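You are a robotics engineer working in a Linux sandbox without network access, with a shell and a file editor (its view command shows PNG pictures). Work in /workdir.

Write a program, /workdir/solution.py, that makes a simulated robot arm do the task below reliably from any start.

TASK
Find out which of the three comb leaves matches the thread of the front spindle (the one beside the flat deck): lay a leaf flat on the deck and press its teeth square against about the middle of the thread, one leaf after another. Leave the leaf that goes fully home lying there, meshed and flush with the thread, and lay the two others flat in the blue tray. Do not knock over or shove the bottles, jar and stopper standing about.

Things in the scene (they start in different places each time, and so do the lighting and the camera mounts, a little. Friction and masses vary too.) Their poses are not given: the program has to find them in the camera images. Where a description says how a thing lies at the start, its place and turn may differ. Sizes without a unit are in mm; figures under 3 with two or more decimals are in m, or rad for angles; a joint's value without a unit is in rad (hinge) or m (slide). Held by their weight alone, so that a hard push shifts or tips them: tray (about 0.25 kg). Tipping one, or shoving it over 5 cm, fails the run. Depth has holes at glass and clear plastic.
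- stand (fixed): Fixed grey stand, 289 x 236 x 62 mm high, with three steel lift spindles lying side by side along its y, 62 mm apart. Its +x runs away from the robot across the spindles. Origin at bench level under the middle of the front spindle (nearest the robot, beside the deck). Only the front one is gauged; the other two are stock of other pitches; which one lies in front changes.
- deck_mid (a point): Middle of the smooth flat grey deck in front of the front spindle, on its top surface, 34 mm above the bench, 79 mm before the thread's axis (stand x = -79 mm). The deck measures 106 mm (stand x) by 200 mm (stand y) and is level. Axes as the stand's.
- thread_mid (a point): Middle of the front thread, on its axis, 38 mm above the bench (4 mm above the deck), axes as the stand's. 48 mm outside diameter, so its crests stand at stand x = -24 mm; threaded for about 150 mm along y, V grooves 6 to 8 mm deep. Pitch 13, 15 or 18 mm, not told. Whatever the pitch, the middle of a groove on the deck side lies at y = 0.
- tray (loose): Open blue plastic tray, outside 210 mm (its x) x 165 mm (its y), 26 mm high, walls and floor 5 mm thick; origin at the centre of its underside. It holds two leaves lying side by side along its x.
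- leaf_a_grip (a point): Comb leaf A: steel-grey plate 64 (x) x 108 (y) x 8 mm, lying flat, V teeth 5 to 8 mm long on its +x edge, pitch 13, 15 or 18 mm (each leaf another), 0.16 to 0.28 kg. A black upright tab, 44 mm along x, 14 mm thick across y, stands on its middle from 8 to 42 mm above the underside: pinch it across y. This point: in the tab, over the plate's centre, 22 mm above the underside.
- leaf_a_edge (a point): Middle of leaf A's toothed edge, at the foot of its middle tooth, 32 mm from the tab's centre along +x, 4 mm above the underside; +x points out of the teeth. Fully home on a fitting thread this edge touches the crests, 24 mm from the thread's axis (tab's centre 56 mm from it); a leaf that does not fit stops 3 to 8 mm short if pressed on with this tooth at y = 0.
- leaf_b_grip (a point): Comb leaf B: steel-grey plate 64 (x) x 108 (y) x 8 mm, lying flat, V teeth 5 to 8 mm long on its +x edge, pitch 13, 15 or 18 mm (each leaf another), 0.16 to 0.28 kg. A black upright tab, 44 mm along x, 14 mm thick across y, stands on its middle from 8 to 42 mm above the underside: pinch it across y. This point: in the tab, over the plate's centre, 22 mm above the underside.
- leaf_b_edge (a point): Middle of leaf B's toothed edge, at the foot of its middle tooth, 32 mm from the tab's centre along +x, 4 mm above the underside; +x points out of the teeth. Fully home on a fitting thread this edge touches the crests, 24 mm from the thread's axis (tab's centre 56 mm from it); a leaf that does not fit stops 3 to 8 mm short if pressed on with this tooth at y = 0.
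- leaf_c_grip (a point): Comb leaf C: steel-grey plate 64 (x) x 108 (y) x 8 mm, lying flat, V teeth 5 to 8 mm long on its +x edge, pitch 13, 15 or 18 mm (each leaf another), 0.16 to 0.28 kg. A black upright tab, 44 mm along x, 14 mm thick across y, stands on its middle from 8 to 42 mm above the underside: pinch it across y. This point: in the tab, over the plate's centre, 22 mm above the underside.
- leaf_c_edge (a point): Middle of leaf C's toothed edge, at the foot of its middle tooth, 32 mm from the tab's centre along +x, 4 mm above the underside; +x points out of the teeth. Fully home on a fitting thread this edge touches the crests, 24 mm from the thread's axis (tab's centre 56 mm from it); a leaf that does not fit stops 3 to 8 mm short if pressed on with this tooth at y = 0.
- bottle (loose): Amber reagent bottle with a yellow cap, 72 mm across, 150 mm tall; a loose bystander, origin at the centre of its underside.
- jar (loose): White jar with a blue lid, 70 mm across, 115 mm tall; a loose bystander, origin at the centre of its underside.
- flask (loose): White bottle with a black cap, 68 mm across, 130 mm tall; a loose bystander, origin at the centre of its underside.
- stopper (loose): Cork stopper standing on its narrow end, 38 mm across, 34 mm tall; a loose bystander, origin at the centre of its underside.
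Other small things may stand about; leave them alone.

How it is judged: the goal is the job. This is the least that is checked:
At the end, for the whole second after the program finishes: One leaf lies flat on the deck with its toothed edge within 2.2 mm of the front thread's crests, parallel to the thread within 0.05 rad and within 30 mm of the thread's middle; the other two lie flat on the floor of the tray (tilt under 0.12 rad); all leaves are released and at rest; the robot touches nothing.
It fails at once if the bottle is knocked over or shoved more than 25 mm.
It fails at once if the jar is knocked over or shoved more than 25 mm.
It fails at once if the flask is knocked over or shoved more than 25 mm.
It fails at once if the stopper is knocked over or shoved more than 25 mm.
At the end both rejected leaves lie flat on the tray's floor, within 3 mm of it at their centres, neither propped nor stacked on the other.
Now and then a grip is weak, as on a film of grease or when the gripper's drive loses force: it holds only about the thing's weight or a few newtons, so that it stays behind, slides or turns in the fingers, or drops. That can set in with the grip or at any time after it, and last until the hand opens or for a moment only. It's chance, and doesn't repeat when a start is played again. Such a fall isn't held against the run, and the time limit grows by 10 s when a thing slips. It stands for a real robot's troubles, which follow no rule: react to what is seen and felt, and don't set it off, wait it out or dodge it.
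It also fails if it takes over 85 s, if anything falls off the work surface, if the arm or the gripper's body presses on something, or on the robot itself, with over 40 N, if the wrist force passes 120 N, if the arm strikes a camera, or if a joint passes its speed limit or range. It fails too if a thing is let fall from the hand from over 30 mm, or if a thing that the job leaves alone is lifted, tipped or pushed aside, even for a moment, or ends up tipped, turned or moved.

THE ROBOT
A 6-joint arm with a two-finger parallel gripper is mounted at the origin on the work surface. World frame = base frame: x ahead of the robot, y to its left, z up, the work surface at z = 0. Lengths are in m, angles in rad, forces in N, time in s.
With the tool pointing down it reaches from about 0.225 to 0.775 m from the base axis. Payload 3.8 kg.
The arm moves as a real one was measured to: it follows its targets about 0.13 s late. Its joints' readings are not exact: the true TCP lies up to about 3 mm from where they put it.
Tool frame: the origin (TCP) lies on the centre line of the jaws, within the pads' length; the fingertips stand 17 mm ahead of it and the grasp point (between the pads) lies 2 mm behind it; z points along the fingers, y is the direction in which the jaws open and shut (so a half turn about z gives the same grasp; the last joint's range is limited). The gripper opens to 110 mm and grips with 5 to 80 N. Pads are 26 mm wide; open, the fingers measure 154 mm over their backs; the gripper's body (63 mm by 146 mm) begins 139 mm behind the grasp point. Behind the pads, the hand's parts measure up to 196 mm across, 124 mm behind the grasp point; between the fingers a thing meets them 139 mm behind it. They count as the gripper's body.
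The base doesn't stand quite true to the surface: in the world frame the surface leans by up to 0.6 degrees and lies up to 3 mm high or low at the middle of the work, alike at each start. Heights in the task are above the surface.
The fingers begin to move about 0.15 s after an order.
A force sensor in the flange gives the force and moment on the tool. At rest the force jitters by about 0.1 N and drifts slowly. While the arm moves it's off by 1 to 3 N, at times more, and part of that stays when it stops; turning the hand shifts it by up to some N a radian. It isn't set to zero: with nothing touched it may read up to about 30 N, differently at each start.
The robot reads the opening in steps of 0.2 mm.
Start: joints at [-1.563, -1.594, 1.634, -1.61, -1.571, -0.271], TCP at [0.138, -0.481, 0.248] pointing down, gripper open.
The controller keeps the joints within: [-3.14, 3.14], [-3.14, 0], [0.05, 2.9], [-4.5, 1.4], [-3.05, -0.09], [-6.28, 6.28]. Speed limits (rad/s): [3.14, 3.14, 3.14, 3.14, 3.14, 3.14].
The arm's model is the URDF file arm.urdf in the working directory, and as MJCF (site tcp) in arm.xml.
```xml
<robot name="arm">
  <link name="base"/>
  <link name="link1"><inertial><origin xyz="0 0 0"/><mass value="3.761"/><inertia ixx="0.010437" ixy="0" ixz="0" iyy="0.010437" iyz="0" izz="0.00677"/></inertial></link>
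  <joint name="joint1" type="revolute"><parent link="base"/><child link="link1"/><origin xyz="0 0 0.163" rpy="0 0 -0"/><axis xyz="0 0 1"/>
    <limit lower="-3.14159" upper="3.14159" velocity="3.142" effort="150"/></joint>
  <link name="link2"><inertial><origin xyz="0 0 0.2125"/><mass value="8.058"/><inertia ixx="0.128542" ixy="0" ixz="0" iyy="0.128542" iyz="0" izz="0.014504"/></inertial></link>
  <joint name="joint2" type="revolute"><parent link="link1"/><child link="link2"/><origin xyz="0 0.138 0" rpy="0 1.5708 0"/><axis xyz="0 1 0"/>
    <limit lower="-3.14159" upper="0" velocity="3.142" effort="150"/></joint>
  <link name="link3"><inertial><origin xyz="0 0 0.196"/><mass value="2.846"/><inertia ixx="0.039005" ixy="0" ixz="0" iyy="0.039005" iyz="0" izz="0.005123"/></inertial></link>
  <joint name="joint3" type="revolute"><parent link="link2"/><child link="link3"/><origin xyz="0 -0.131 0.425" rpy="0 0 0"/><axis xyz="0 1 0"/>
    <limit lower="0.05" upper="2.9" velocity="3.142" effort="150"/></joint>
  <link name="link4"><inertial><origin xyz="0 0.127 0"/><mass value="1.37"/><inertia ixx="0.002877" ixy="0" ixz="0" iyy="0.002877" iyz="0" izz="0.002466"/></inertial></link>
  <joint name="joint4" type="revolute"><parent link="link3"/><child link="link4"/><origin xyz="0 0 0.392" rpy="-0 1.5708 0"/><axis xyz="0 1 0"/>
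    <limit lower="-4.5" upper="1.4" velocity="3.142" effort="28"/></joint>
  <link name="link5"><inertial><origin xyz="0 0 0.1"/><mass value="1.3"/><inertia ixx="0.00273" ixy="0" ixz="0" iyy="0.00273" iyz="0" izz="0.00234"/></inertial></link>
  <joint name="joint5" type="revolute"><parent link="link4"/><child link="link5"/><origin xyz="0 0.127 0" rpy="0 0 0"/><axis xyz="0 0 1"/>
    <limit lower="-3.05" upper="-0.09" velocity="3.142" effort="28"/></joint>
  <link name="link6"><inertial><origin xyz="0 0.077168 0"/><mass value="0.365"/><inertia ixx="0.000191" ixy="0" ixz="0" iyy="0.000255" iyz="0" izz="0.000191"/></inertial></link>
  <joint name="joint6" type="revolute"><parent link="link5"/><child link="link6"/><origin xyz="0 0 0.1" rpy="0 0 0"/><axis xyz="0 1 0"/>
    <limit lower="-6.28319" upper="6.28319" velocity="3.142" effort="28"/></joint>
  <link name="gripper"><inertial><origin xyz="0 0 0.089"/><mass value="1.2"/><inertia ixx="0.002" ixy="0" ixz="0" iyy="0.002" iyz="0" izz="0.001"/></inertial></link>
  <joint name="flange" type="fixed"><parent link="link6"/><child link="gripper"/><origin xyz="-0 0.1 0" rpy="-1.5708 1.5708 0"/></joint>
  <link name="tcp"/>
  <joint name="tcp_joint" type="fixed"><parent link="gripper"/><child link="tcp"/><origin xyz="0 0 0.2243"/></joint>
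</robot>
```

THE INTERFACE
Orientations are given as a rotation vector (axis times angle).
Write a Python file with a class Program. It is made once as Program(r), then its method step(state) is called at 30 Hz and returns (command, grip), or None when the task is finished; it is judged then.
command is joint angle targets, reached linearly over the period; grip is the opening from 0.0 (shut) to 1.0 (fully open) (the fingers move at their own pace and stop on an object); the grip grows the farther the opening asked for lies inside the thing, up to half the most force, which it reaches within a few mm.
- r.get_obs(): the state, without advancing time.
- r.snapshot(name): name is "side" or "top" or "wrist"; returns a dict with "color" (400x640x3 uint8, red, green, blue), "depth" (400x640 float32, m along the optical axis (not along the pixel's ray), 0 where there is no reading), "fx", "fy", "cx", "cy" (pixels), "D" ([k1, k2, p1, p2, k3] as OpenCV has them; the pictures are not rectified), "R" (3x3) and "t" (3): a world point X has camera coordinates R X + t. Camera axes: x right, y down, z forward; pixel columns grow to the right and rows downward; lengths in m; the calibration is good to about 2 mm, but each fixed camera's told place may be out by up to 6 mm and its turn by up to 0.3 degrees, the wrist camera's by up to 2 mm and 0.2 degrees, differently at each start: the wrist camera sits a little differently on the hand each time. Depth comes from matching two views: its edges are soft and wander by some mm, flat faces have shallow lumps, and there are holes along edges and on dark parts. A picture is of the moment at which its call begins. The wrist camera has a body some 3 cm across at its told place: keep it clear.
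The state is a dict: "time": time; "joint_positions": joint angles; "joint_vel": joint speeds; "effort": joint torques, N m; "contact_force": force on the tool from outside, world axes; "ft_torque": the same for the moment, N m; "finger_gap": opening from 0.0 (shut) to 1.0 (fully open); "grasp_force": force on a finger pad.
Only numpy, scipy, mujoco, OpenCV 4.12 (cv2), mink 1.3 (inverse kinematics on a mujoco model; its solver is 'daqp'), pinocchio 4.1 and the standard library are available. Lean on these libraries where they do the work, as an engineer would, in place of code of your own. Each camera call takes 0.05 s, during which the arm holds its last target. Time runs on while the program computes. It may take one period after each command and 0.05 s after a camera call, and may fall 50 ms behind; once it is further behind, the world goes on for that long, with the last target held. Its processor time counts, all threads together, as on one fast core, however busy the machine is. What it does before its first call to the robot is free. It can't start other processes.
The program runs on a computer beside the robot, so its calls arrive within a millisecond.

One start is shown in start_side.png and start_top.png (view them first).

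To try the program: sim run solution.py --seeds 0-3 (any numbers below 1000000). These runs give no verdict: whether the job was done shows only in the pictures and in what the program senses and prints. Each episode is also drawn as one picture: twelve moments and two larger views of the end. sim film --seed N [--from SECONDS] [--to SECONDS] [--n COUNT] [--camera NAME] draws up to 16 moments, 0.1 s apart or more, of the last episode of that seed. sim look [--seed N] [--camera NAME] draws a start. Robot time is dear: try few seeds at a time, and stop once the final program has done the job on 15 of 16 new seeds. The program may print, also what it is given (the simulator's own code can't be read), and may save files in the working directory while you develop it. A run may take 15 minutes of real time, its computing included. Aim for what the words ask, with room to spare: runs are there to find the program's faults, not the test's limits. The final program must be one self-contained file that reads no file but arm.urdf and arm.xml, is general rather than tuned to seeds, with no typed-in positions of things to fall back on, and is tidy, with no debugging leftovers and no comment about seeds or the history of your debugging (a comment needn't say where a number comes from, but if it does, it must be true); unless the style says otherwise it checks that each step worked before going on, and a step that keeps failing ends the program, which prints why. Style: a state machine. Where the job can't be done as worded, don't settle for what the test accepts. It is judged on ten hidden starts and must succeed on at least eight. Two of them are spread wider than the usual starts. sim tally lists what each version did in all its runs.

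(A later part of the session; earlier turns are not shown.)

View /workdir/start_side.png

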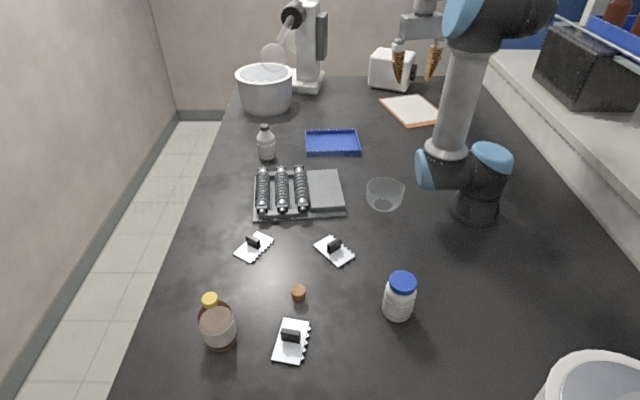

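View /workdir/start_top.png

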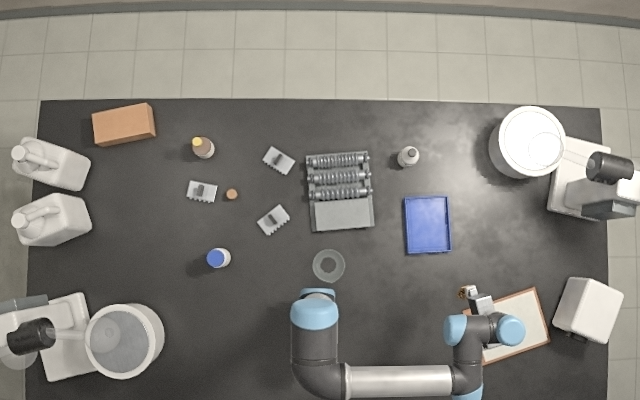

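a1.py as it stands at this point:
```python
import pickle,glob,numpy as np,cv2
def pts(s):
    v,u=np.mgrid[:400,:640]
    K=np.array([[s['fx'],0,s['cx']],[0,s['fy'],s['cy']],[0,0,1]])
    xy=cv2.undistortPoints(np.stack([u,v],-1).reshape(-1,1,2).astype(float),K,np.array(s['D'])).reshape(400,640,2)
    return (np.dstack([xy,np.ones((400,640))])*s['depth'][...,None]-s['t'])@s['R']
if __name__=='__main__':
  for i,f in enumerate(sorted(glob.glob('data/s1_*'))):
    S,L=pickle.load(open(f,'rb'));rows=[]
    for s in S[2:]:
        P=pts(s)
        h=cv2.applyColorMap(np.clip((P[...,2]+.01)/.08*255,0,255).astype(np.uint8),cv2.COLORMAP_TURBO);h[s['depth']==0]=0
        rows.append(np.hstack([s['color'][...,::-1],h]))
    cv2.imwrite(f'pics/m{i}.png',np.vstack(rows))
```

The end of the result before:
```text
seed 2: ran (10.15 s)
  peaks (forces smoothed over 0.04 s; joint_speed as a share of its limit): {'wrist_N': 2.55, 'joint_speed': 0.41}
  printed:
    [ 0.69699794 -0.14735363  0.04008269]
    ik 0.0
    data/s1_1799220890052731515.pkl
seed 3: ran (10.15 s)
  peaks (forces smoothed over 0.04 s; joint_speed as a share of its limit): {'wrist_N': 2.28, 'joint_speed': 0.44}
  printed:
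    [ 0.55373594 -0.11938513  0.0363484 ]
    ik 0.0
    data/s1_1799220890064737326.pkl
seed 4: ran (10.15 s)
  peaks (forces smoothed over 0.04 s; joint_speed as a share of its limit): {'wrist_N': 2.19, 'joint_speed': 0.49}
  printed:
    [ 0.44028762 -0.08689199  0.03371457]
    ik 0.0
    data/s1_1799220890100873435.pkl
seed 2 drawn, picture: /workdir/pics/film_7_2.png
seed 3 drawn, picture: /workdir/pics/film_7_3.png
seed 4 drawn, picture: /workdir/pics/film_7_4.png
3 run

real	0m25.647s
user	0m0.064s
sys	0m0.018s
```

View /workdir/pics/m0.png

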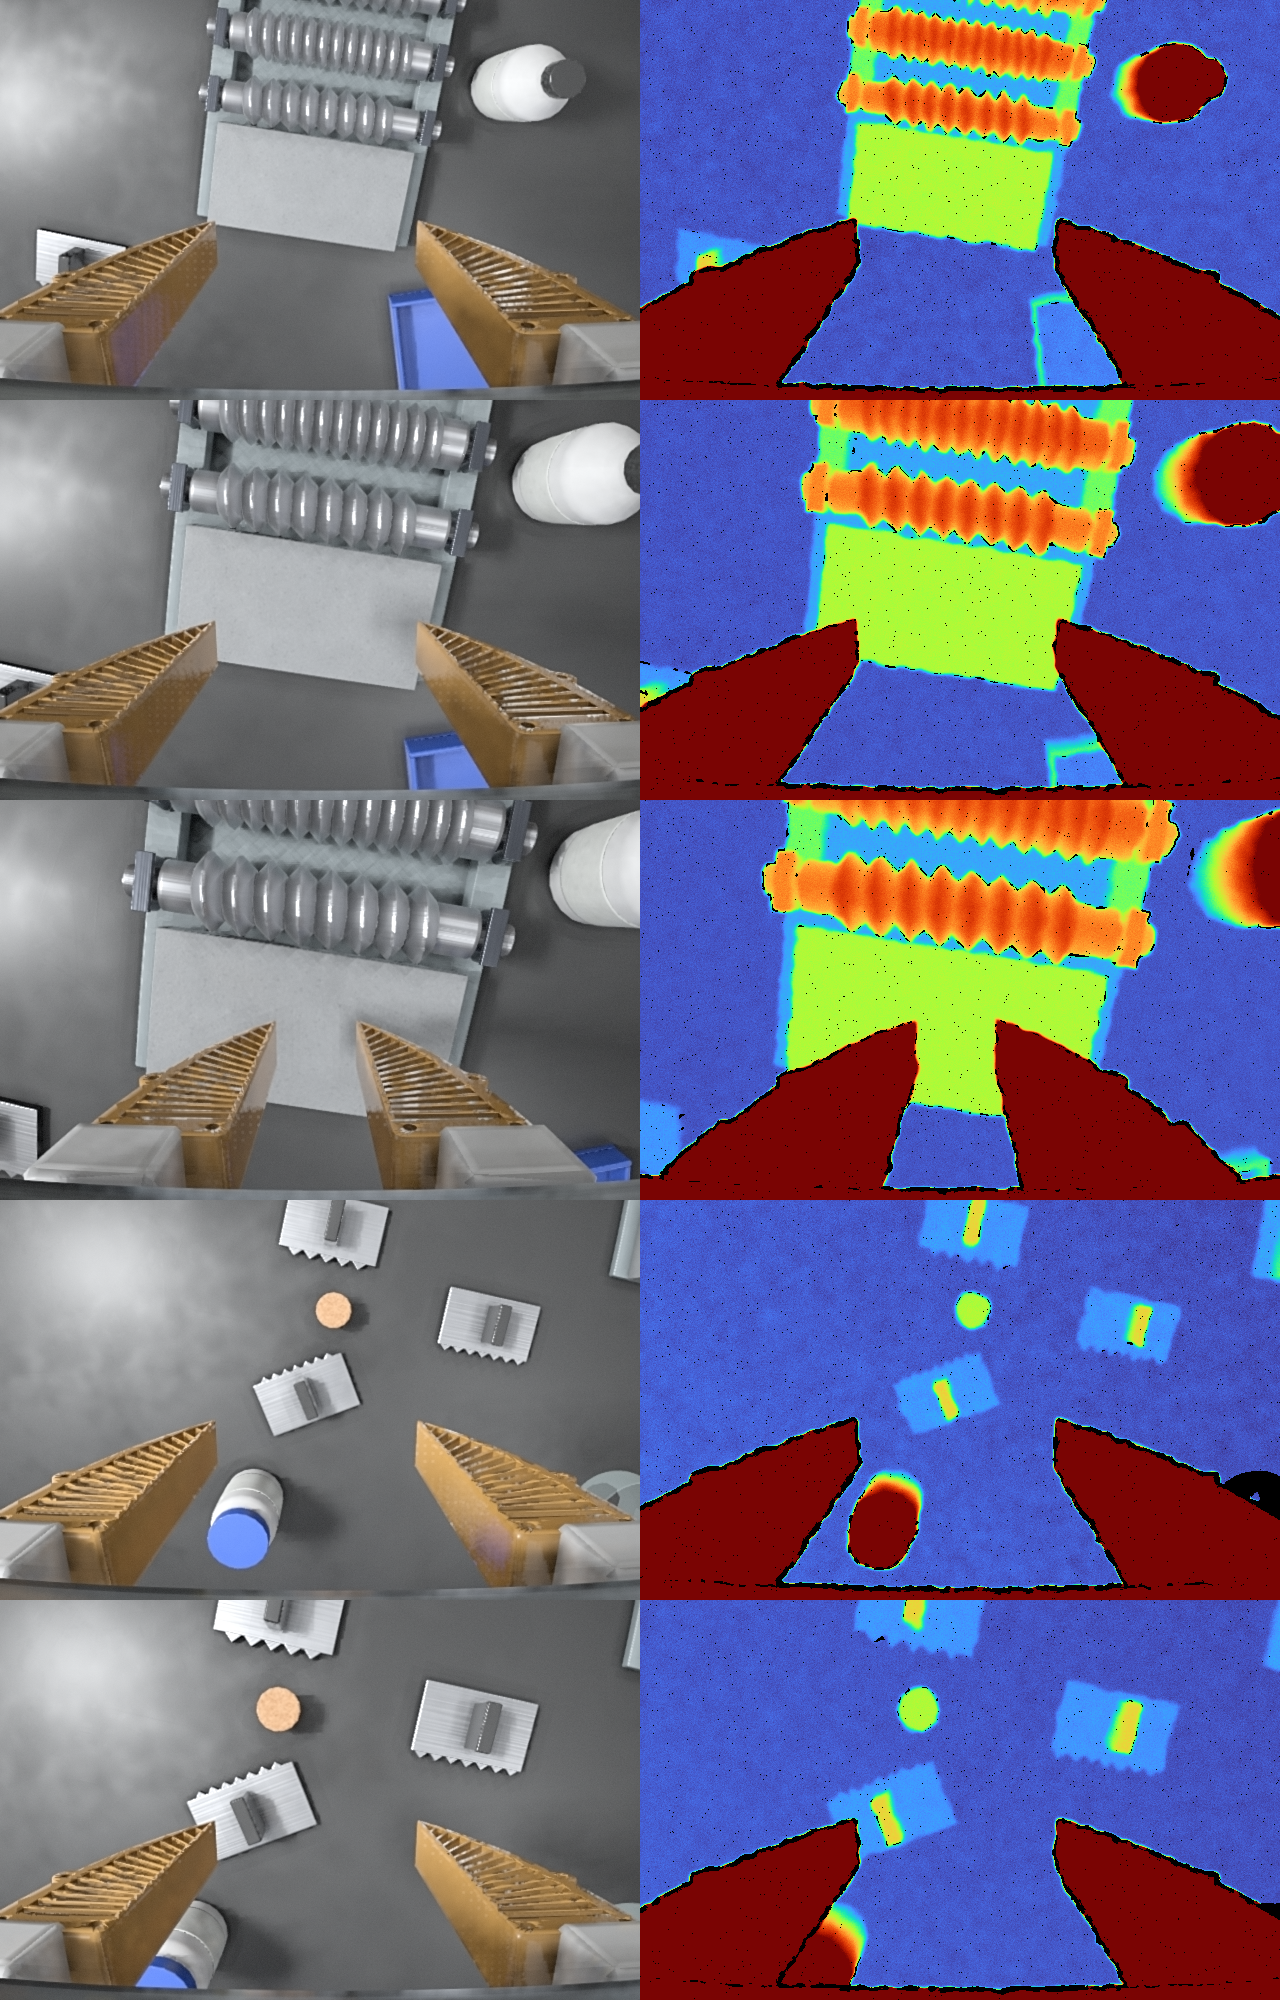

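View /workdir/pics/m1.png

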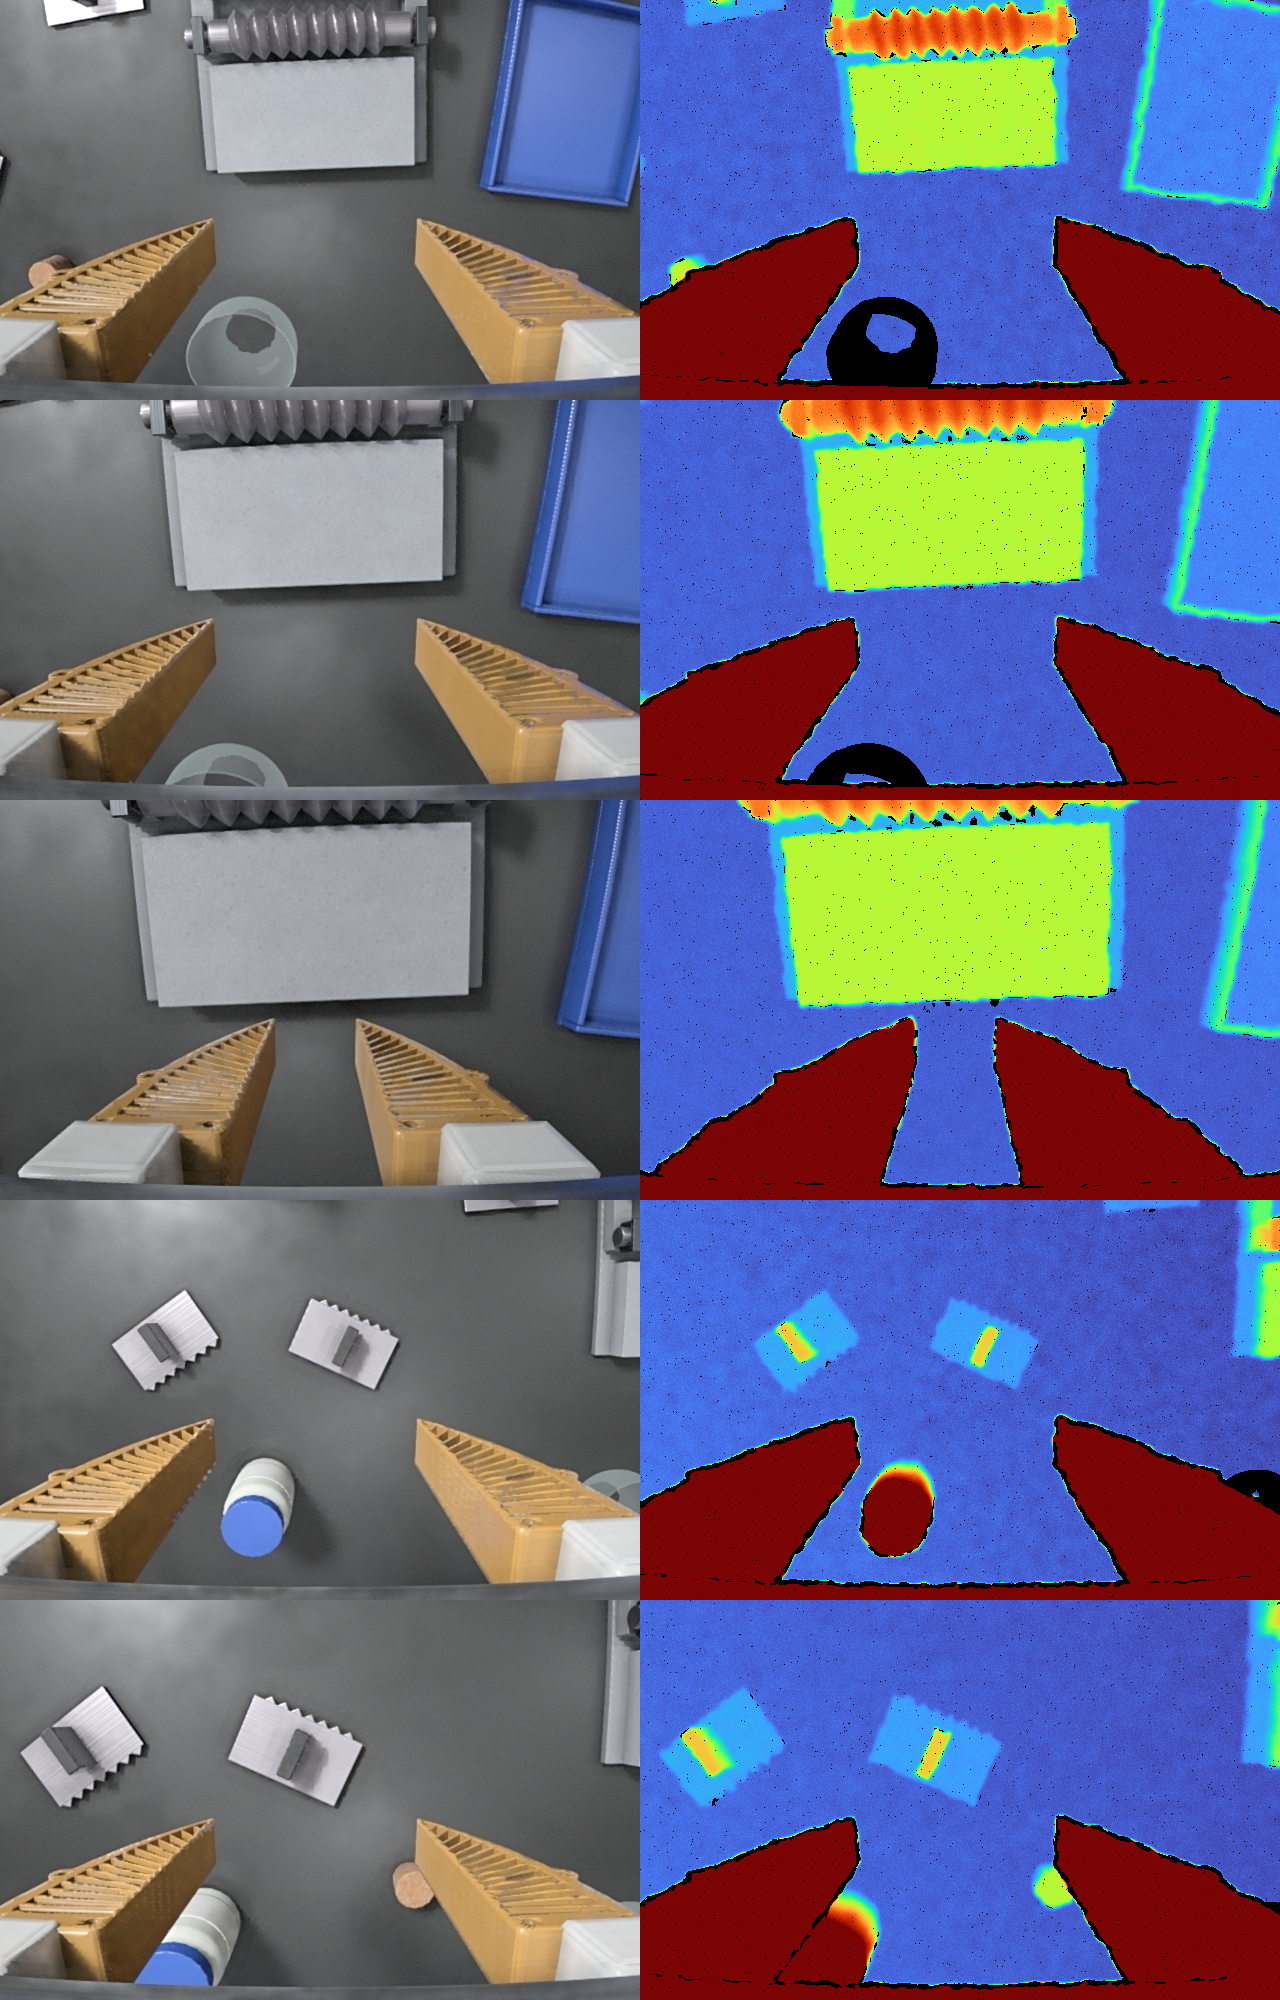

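```bash
cd /workdir; cat > a2.py <<'E'
import pickle,glob,numpy as np,cv2
from a1 import pts
def proj(s,X):
    c=X@s['R'].T+s['t'];x=c[...,:2]/c[...,2:];r2=(x**2).sum(-1,keepdims=True);x=x*(1+s['D'][0]*r2)
    return (x*[s['fx'],s['fy']]+[s['cx'],s['cy']]).astype(np.float32)
def ortho(s,c,yaw,z,hx,hy,res=.00025):
    a,b=np.meshgrid(np.arange(hx,-hx,-res),np.arange(hy,-hy,-res),indexing='ij')
    X=np.dstack([c[0]+a*np.cos(yaw)-b*np.sin(yaw),c[1]+a*np.sin(yaw)+b*np.cos(yaw),np.full_like(a,z)])
    uv=proj(s,X);return cv2.remap(s['color'][...,::-1],uv,None,cv2.INTER_CUBIC)
out=[]
for f in sorted(glob.glob('data/s1_*')):
    S,L=pickle.load(open(f,'rb'))
    s=S[-1];P=pts(s);z=P[...,2]
    m=((z>.035)&(z<.05)&(s['depth']>0)).astype(np.uint8);m=cv2.morphologyEx(cv2.morphologyEx(m,cv2.MORPH_CLOSE,np.ones((3,3))),cv2.MORPH_OPEN,np.ones((5,5)))
    n,l=cv2.connectedComponents(m)
    for k in range(1,n):
        p=P[(l==k)&(s['depth']>0)];c,wh,a=cv2.minAreaRect((p[:,:2]*1000).astype(np.float32))
        if 38<max(wh)<50 and min(wh)<20:
            yaw=np.radians(a+(90 if wh[0]<wh[1] else 0));c=np.array(c)/1000
            d=np.linalg.norm(P[...,:2]-c,axis=-1);zp=np.median(z[(d>.022)&(d<.03)&(s['depth']>0)])
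            print(c,wh,np.median(p[:,2]),zp,np.median(z[(d>.07)&(d<.08)]))
            out.append(ortho(s,c,yaw,zp,.05,.07))
while len(out)%3: out.append(out[0]*0)
cv2.imwrite('pics/m.png',np.vstack([np.hstack(out[i:i+3]) for i in range(0,len(out),3)]))
S,L=pickle.load(open(sorted(glob.glob('data/s1_*'))[0],'rb'));s=S[4]
cv2.imwrite('pics/m0.png',cv2.resize(s['color'][:220,100:540,::-1],None,fx=4,fy=4,interpolation=cv2.INTER_CUBIC))
E
python3 a2.py
```

View /workdir/pics/m.png

View /workdir/pics/m0.png

View /workdir/pics/film_7_4.png

```text
[0.50870035 0.13496696] (14.784895896911621, 41.4007682800293) 0.03858435145322973 0.00567903358022486 -0.0020377298454874663
[0.42679279 0.34339926] (41.82801818847656, 13.548050880432129) 0.039104146778260754 0.26822503729857383 -0.0019557220468595362
[0.31977869 0.3855686 ] (47.6310920715332, 9.261472702026367) 0.04278095564747936 0.0008046597501836666 -0.0017391277186725234
[0.48931158 0.50477988] (43.304473876953125, 17.913211822509766) 0.04098517352618727 0.00815786998384116 -0.00021948300532353577
[0.48462308 0.30164191] (11.745231628417969, 40.519744873046875) 0.04007629869590148 0.3281637965387466 -0.0007719269915484819
[0.33902112 0.37424844] (45.11521911621094, 10.262870788574219) 0.04305789255508037 0.06484532133777911 -0.0007951035362328723
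[0.58070441 0.13029102] (40.256935119628906, 14.457257270812988) 0.03724513884021306 0.003992451091226718 -0.004171499688892491
[0.55493872 0.44897006] (13.721646308898926, 41.82963943481445) 0.03845989049167939 0.005290379113716274 -0.0030299905621909394
[0.54407703 0.28639893] (40.03926086425781, 11.233076095581055) 0.03798891606481709 0.004442670266625495 0.3340783971992613
[0.36982379 0.35582346] (43.95761489868164, 10.040496826171875) 0.042126533807743574 0.08253277610767945 -0.0015040967812518726
```

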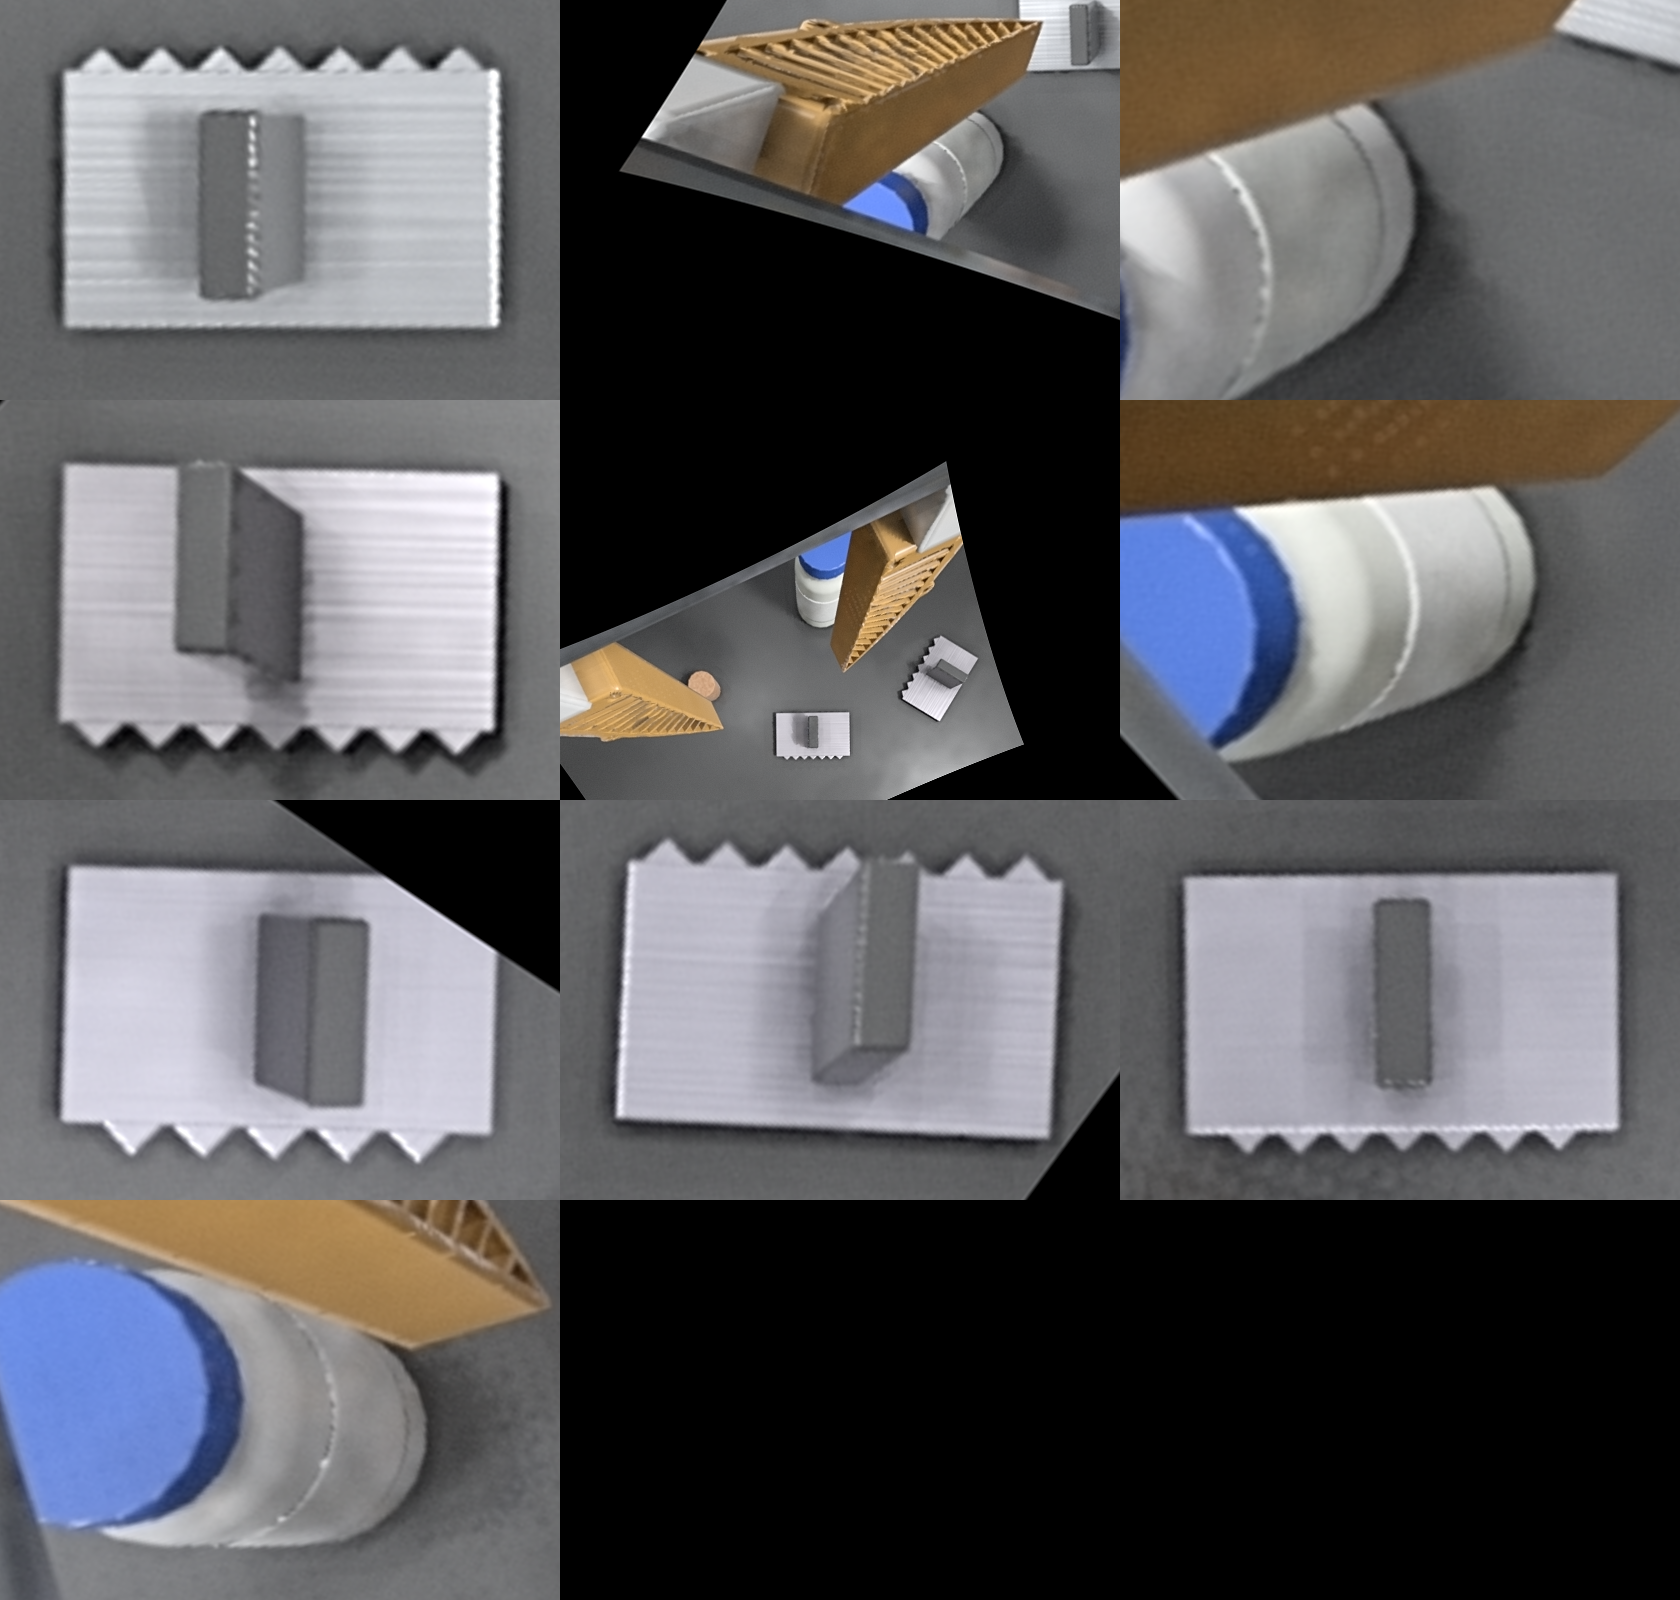

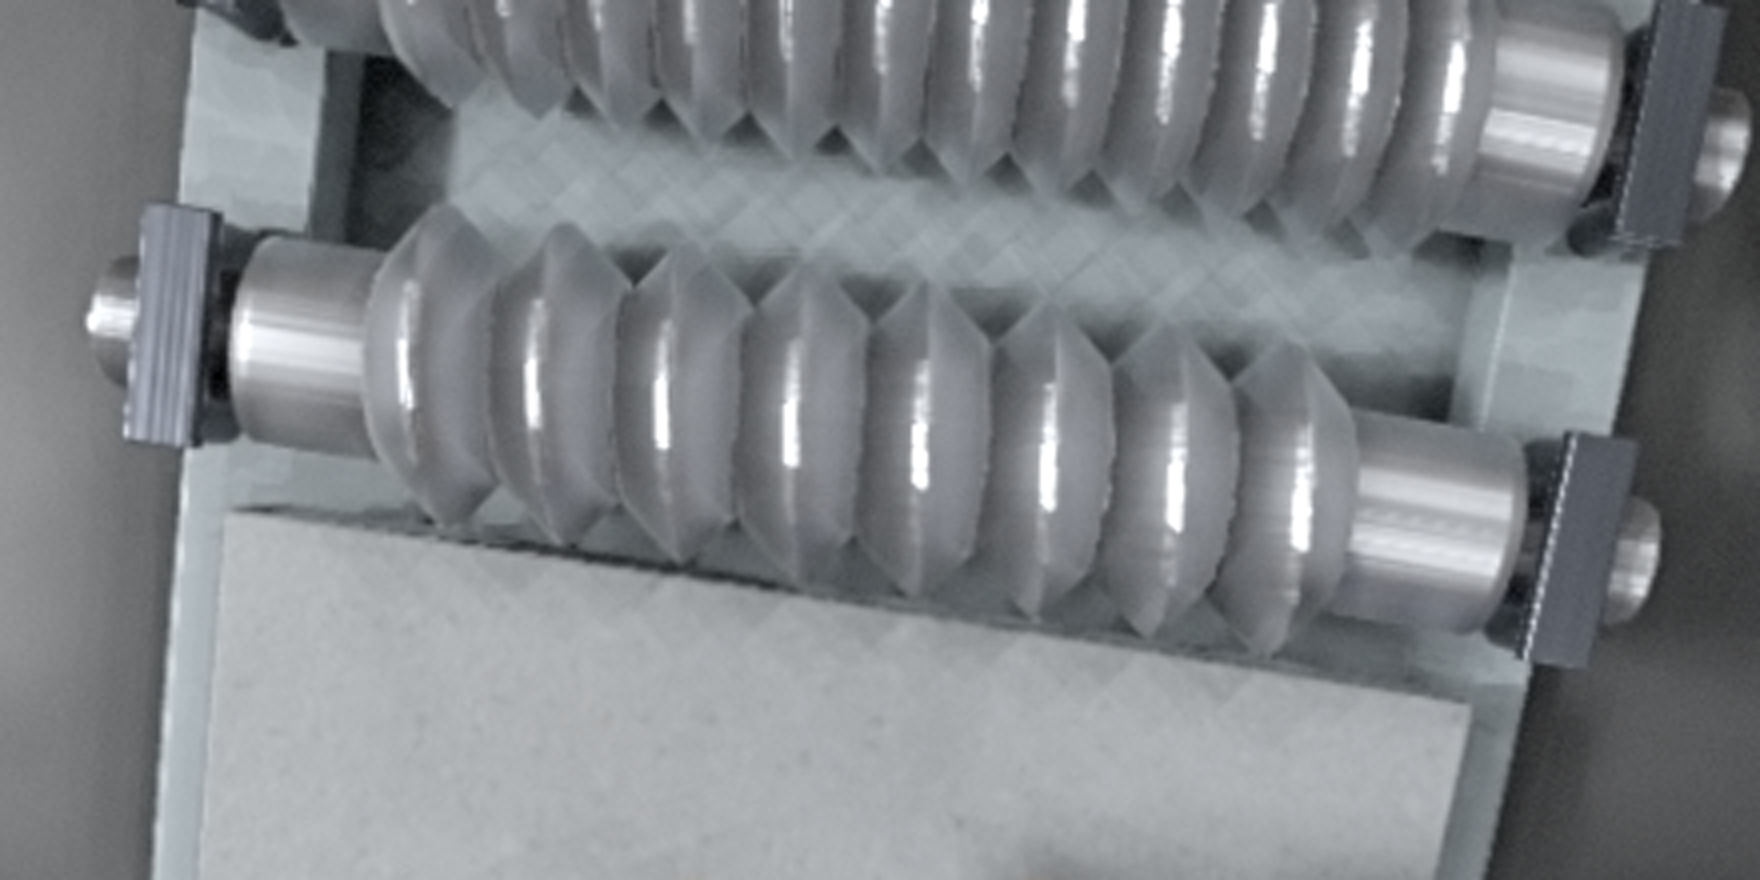

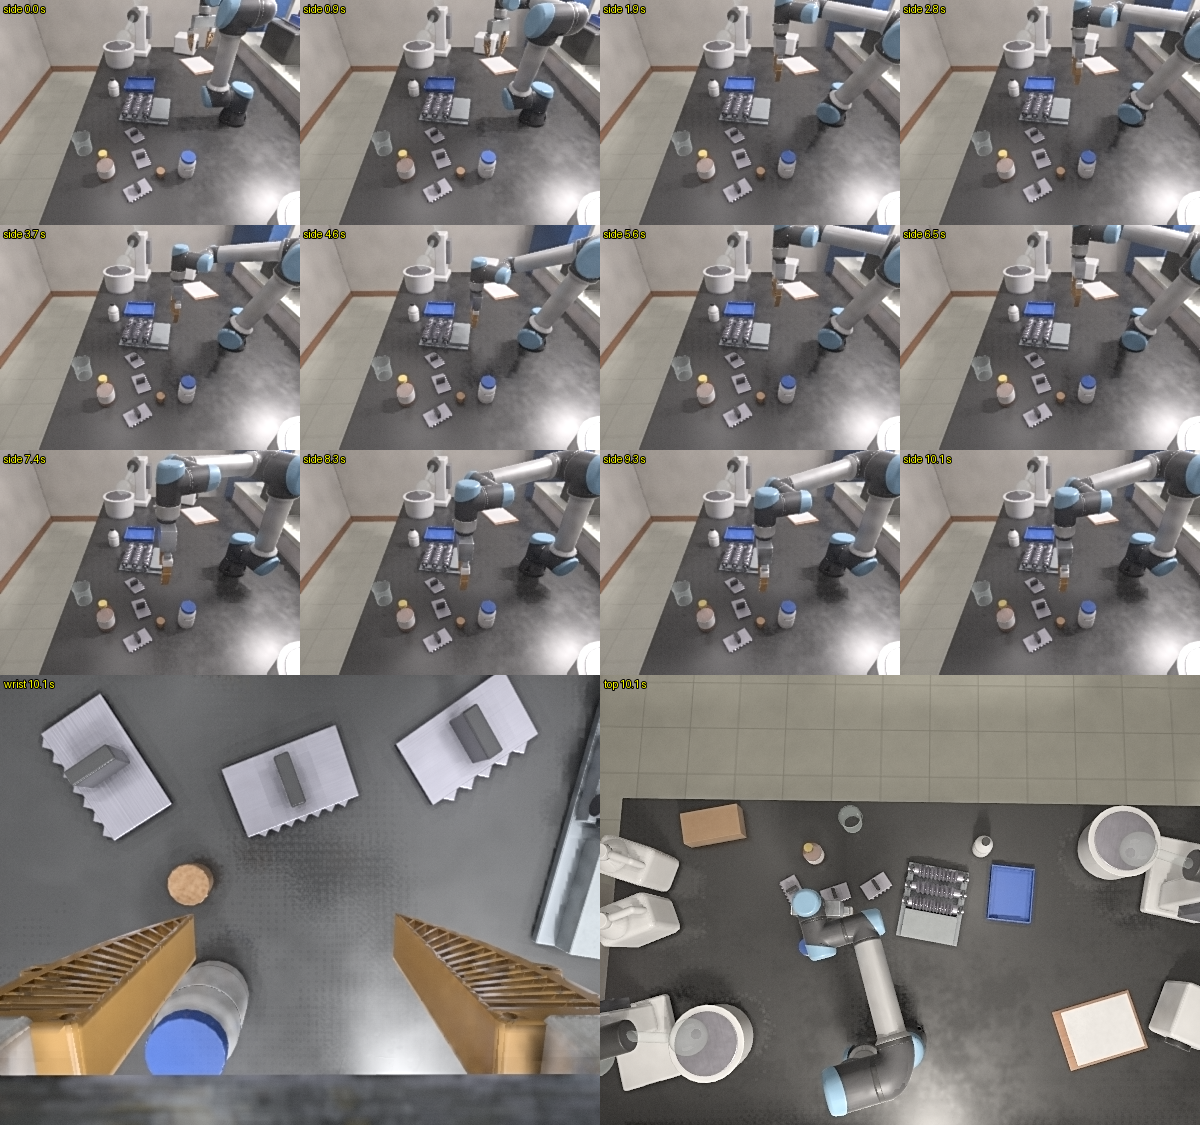

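```bash
cd /workdir; cat > a3.py <<'E'
import pickle,glob,numpy as np,cv2,mujoco
from a1 import pts
from scipy.optimize import least_squares
np.set_printoptions(precision=4,suppress=True,linewidth=200)
m=mujoco.MjModel.from_xml_path('arm.xml');d=mujoco.MjData(m)
def fk(q): d.qpos[:]=q;mujoco.mj_kinematics(m,d);return d.site_xpos[0].copy()
fs=sorted(glob.glob('data/s1_*'))
S,L=pickle.load(open(fs[0],'rb'))
for st,q,g in L[50:150:2]: print('%.2f'%st['time'],(fk(q)-fk(st['joint_positions']))*1000,st['contact_force']-L[0][0]['contact_force'],g,'%.1f'%(st['finger_gap']*110))
for f in fs:
  S,L=pickle.load(open(f,'rb'))
  for s in S[2:5]:
    P=pts(s);z=P[...,2];ok=s['depth']>0
    mk=((abs(z-.032)<.007)&ok).astype(np.uint8);mk=cv2.morphologyEx(cv2.morphologyEx(mk,cv2.MORPH_CLOSE,np.ones((3,3))),cv2.MORPH_OPEN,np.ones((15,15)))
    n,l,stt,_=cv2.connectedComponentsWithStats(mk);p=P[(l==1+stt[1:,4].argmax())&ok]
    c,wh,a=cv2.minAreaRect((p[:,:2]*1000).astype(np.float32));yaw=(np.radians(a)+np.pi/4)%(np.pi/2)-np.pi/4;zd=np.median(p[:,2])
    o=np.array([c[0]/1000+.079*np.cos(yaw),c[1]/1000+.079*np.sin(yaw),zd+.004])
    R=lambda a:np.array([[np.cos(a),-np.sin(a),0],[np.sin(a),np.cos(a),0],[0,0,1]])
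    Q=(P[ok]-o)@R(yaw);Q=Q[(abs(Q[:,1])<.055)&(np.hypot(Q[:,0],Q[:,2])<.028)&(Q[:,2]>.008)][::3]*1000
    if len(Q)<300: continue
    def res(v,p,h):
        q=(Q-v[:3])@R(v[3]);th=np.arctan2(q[:,2],-q[:,0]);return np.hypot(q[:,0],q[:,2])-(v[4]-v[5]*np.cos(2*np.pi*q[:,1]/p-h*th))
    best=sorted([(r.cost/len(Q),p,h,r.x) for p in(13,15,18) for h in(-1,0,1) for r in [least_squares(res,[0,0,0,0,20,2],args=(p,h),loss='soft_l1')]],key=lambda t:t[0])
    print(s['tag'],wh,o,yaw,len(Q));print('  ',best[0],best[1][:3])
E
python3 a3.py
```

```text
1.77 [25.569  18.6916 -0.0213] [ 1.0963  2.3404 -0.887 ] 1.0 109.9
1.83 [19.2273 13.9501  0.0738] [ 1.5331  3.2418 -0.7603] 1.0 109.9
1.90 [13.3278  9.6229  0.0883] [-0.257   3.1446  1.6153] 1.0 109.9
1.97 [8.1914 5.8725 0.1172] [0.2984 3.9891 0.1361] 1.0 109.9
2.03 [4.2018 2.9645 0.1089] [-0.067   3.4242 -0.157 ] 1.0 109.9
2.10 [1.7106 1.1526 0.0927] [-0.1734  2.908  -0.3383] 1.0 109.9
2.17 [0.5916 0.3594 0.0735] [-0.7866  2.8313  0.1562] 1.0 109.9
2.23 [0.1875 0.1178 0.0652] [-0.9043  2.9724 -0.1373] 1.0 109.9
2.30 [0.0669 0.0431 0.0484] [-0.8704  2.8329  0.0635] 1.0 109.9
2.37 [ 0.0198 -0.0121  0.0175] [-1.1529  2.8505  0.2328] 1.0 109.9
2.43 [ 0.0048  0.012  -0.0532] [-1.1836  2.7045  0.0237] 1.0 109.9
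2.55 [-0.0011 -0.0057 -1.6137] [-0.9898  2.6662  0.0472] 1.0 109.9
2.62 [-0.0321  0.0056 -6.1546] [-0.9956  2.8892  0.6512] 1.0 109.9
2.68 [ -0.0874   0.0451 -13.1493] [-1.3773  2.8966  1.1754] 1.0 109.9
2.75 [ -0.215    0.1031 -21.0285] [-0.3395  3.7631  0.8495] 1.0 109.9
2.82 [ -0.2848   0.1415 -27.7438] [-1.6485  2.2976  0.471 ] 1.0 109.9
2.88 [ -0.3433   0.1446 -32.0046] [-1.6613  3.797   0.7427] 1.0 109.9
2.95 [ -0.3505   0.1612 -32.952 ] [-0.7827  2.3675  1.0822] 1.0 109.9
3.02 [ -0.2825   0.1111 -30.3968] [-0.2907  2.4814  0.018 ] 1.0 109.9
3.08 [ -0.1576   0.0876 -24.8033] [-0.1768  3.1728 -0.4809] 1.0 109.9
3.15 [ -0.0107   0.0115 -17.2929] [ 0.3953  2.6125 -0.0665] 1.0 109.9
3.22 [ 0.1142 -0.0419 -9.5561] [-0.6437  1.8387 -1.1934] 1.0 109.9
3.28 [ 0.2093 -0.0672 -3.8783] [-0.21    2.7833 -1.2628] 1.0 109.9
3.35 [ 0.1255 -0.0508 -1.3192] [0.1425 2.4245 0.2766] 1.0 109.9
3.42 [ 0.0923 -0.0188 -0.3776] [-0.1621  2.8645 -0.0298] 1.0 109.9
3.48 [ 0.0386 -0.0126 -0.1031] [-0.1629  3.1411  0.3845] 1.0 109.9
3.55 [ 0.014  -0.0006 -0.0374] [-0.1217  2.6851  0.5207] 1.0 109.9
3.62 [-0.0044 -0.0122 -0.0707] [-0.2957  2.9336  0.6376] 0.4 109.9
3.73 [-0.0058  0.0129 -1.4063] [-0.2583  2.6892  0.6843] 0.4 109.9
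3.80 [-0.0451  0.0119 -5.2156] [-0.1228  3.0051  1.3206] 0.4 109.9
3.87 [ -0.1376   0.0577 -10.8976] [-0.374   2.721   1.8743] 0.4 101.0
3.93 [ -0.1809   0.0826 -16.6014] [0.0176 3.2689 1.7051] 0.4 77.8
4.00 [ -0.2394   0.1237 -20.8108] [0.1699 3.884  1.1943] 0.4 54.2
4.07 [ -0.2466   0.1022 -22.3553] [ 0.9492  2.4685 -0.0423] 0.4 46.6
4.13 [ -0.1876   0.0777 -20.8488] [-1.1569  2.4648  0.3853] 0.4 44.6
4.20 [ -0.0712   0.0329 -16.6485] [-1.0091  3.3418  0.3074] 0.4 44.2
4.27 [  0.0566  -0.0296 -10.8081] [ 0.4892  3.1567 -0.6747] 0.4 43.9
4.33 [ 0.1499 -0.0545 -5.2567] [ 0.453   3.0384 -0.8924] 0.4 43.9
4.40 [ 0.1285 -0.0608 -1.9569] [-0.39    3.0531 -0.4524] 0.4 43.9
4.47 [ 0.1408 -0.0625 -0.5572] [-0.3957  3.5773  0.2281] 0.4 43.9
4.53 [ 0.066  -0.026  -0.1417] [-0.4717  3.3905  0.6188] 0.4 43.9
4.60 [ 0.0274  0.0015 -0.0413] [-0.2301  3.2315  0.6672] 0.4 43.9
4.67 [ 0.0102 -0.0031 -0.0073] [-0.1479  3.2557  0.6679] 0.4 43.9
4.78 [ 0.0007 -0.0142  0.5238] [-0.1879  3.3201  0.7179] 1 43.9
4.85 [0.012  0.0042 3.5812] [-0.0062  3.3186  0.2146] 1 43.9
4.92 [ 0.1168 -0.0427 10.1203] [-0.2323  2.856  -0.5838] 1 45.5
4.98 [ 0.212  -0.0935 19.1539] [-0.6097  2.6447 -2.8981] 1 63.8
5.05 [ 0.2727 -0.1112 29.1047] [-1.4109  3.0331 -2.3255] 1 89.4
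5.12 [ 0.2412 -0.0996 38.4288] [-0.6926  1.9044 -2.8536] 1 104.8
5.18 [ 0.0861 -0.0238 45.7253] [-0.5713  2.2512 -2.9809] 1 108.8
stand25 (201.85470581054688, 107.49598693847656) [ 0.6795 -0.1504  0.0356] -0.1628685459409951 1372
   (np.float64(0.46325352934657643), 18, 1, array([-0.25  , -0.4615,  1.4013, -0.0107, 18.7254,  2.8791])) (np.float64(0.5753772018453119), 18, 0)
stand15 (202.93138122558594, 108.31884765625) [ 0.6783 -0.1502  0.0355] -0.16169382558416068 2481
   (np.float64(0.38461965763798867), 18, 1, array([ 0.4775, -0.7395, -0.1359, -0.0123, 20.0634,  3.1437])) (np.float64(0.4537948324008494), 18, 0)
stand09 (204.02593994140625, 110.0508041381836) [ 0.6779 -0.1503  0.0355] -0.1709509735332766 3873
   (np.float64(0.3126662744016864), 18, 1, array([ 0.4463, -0.7277, -0.3094,  0.0042, 20.0998,  3.2436])) (np.float64(0.3932415600041606), 18, 0)
stand25 (106.26432800292969, 204.62741088867188) [ 0.6102 -0.1115  0.0364] 0.04215234312501681 1485
   (np.float64(0.39232507250213583), 18, 1, array([-0.3411, -1.5952,  0.0152, -0.0001, 19.6523,  2.8614])) (np.float64(0.49847192297417514), 18, 0)
stand15 (108.23828887939453, 203.5774383544922) [ 0.6094 -0.1112  0.0364] 0.035557499061004805 1476
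   (np.float64(0.325354994471944), 18, 1, array([ 2.1361, -1.1337, -2.2107,  0.0159, 22.3271,  3.1685])) (np.float64(0.32947474107691704), 18, 0)
stand09 (107.71443176269531, 204.49830627441406) [ 0.6099 -0.1111  0.0364] 0.03989097814202491 517
   (np.float64(0.29438028967329266), 18, 1, array([ 61.4649,  -1.1721, -36.564 ,  -0.0073,  91.7623,   2.8806])) (np.float64(0.29496649229698135), 18, 0)
stand25 (200.8898468017578, 107.13636779785156) [ 0.503  -0.0893  0.0344] -0.16417775593287764 1542
   (np.float64(0.36759079939608336), 13, 1, array([-0.5418, -1.2017,  1.1461, -0.0077, 19.8339,  1.7526])) (np.float64(0.38167081522801877), 13, 0)
stand15 (202.07339477539062, 106.88880920410156) [ 0.5029 -0.0887  0.0343] -0.14962198267894067 1186
   (np.float64(0.3731988540008727), 13, 1, array([-0.911 , -1.4722, -0.5248, -0.0109, 21.1873,  2.0376])) (np.float64(0.3878264860543223), 13, 0)
```

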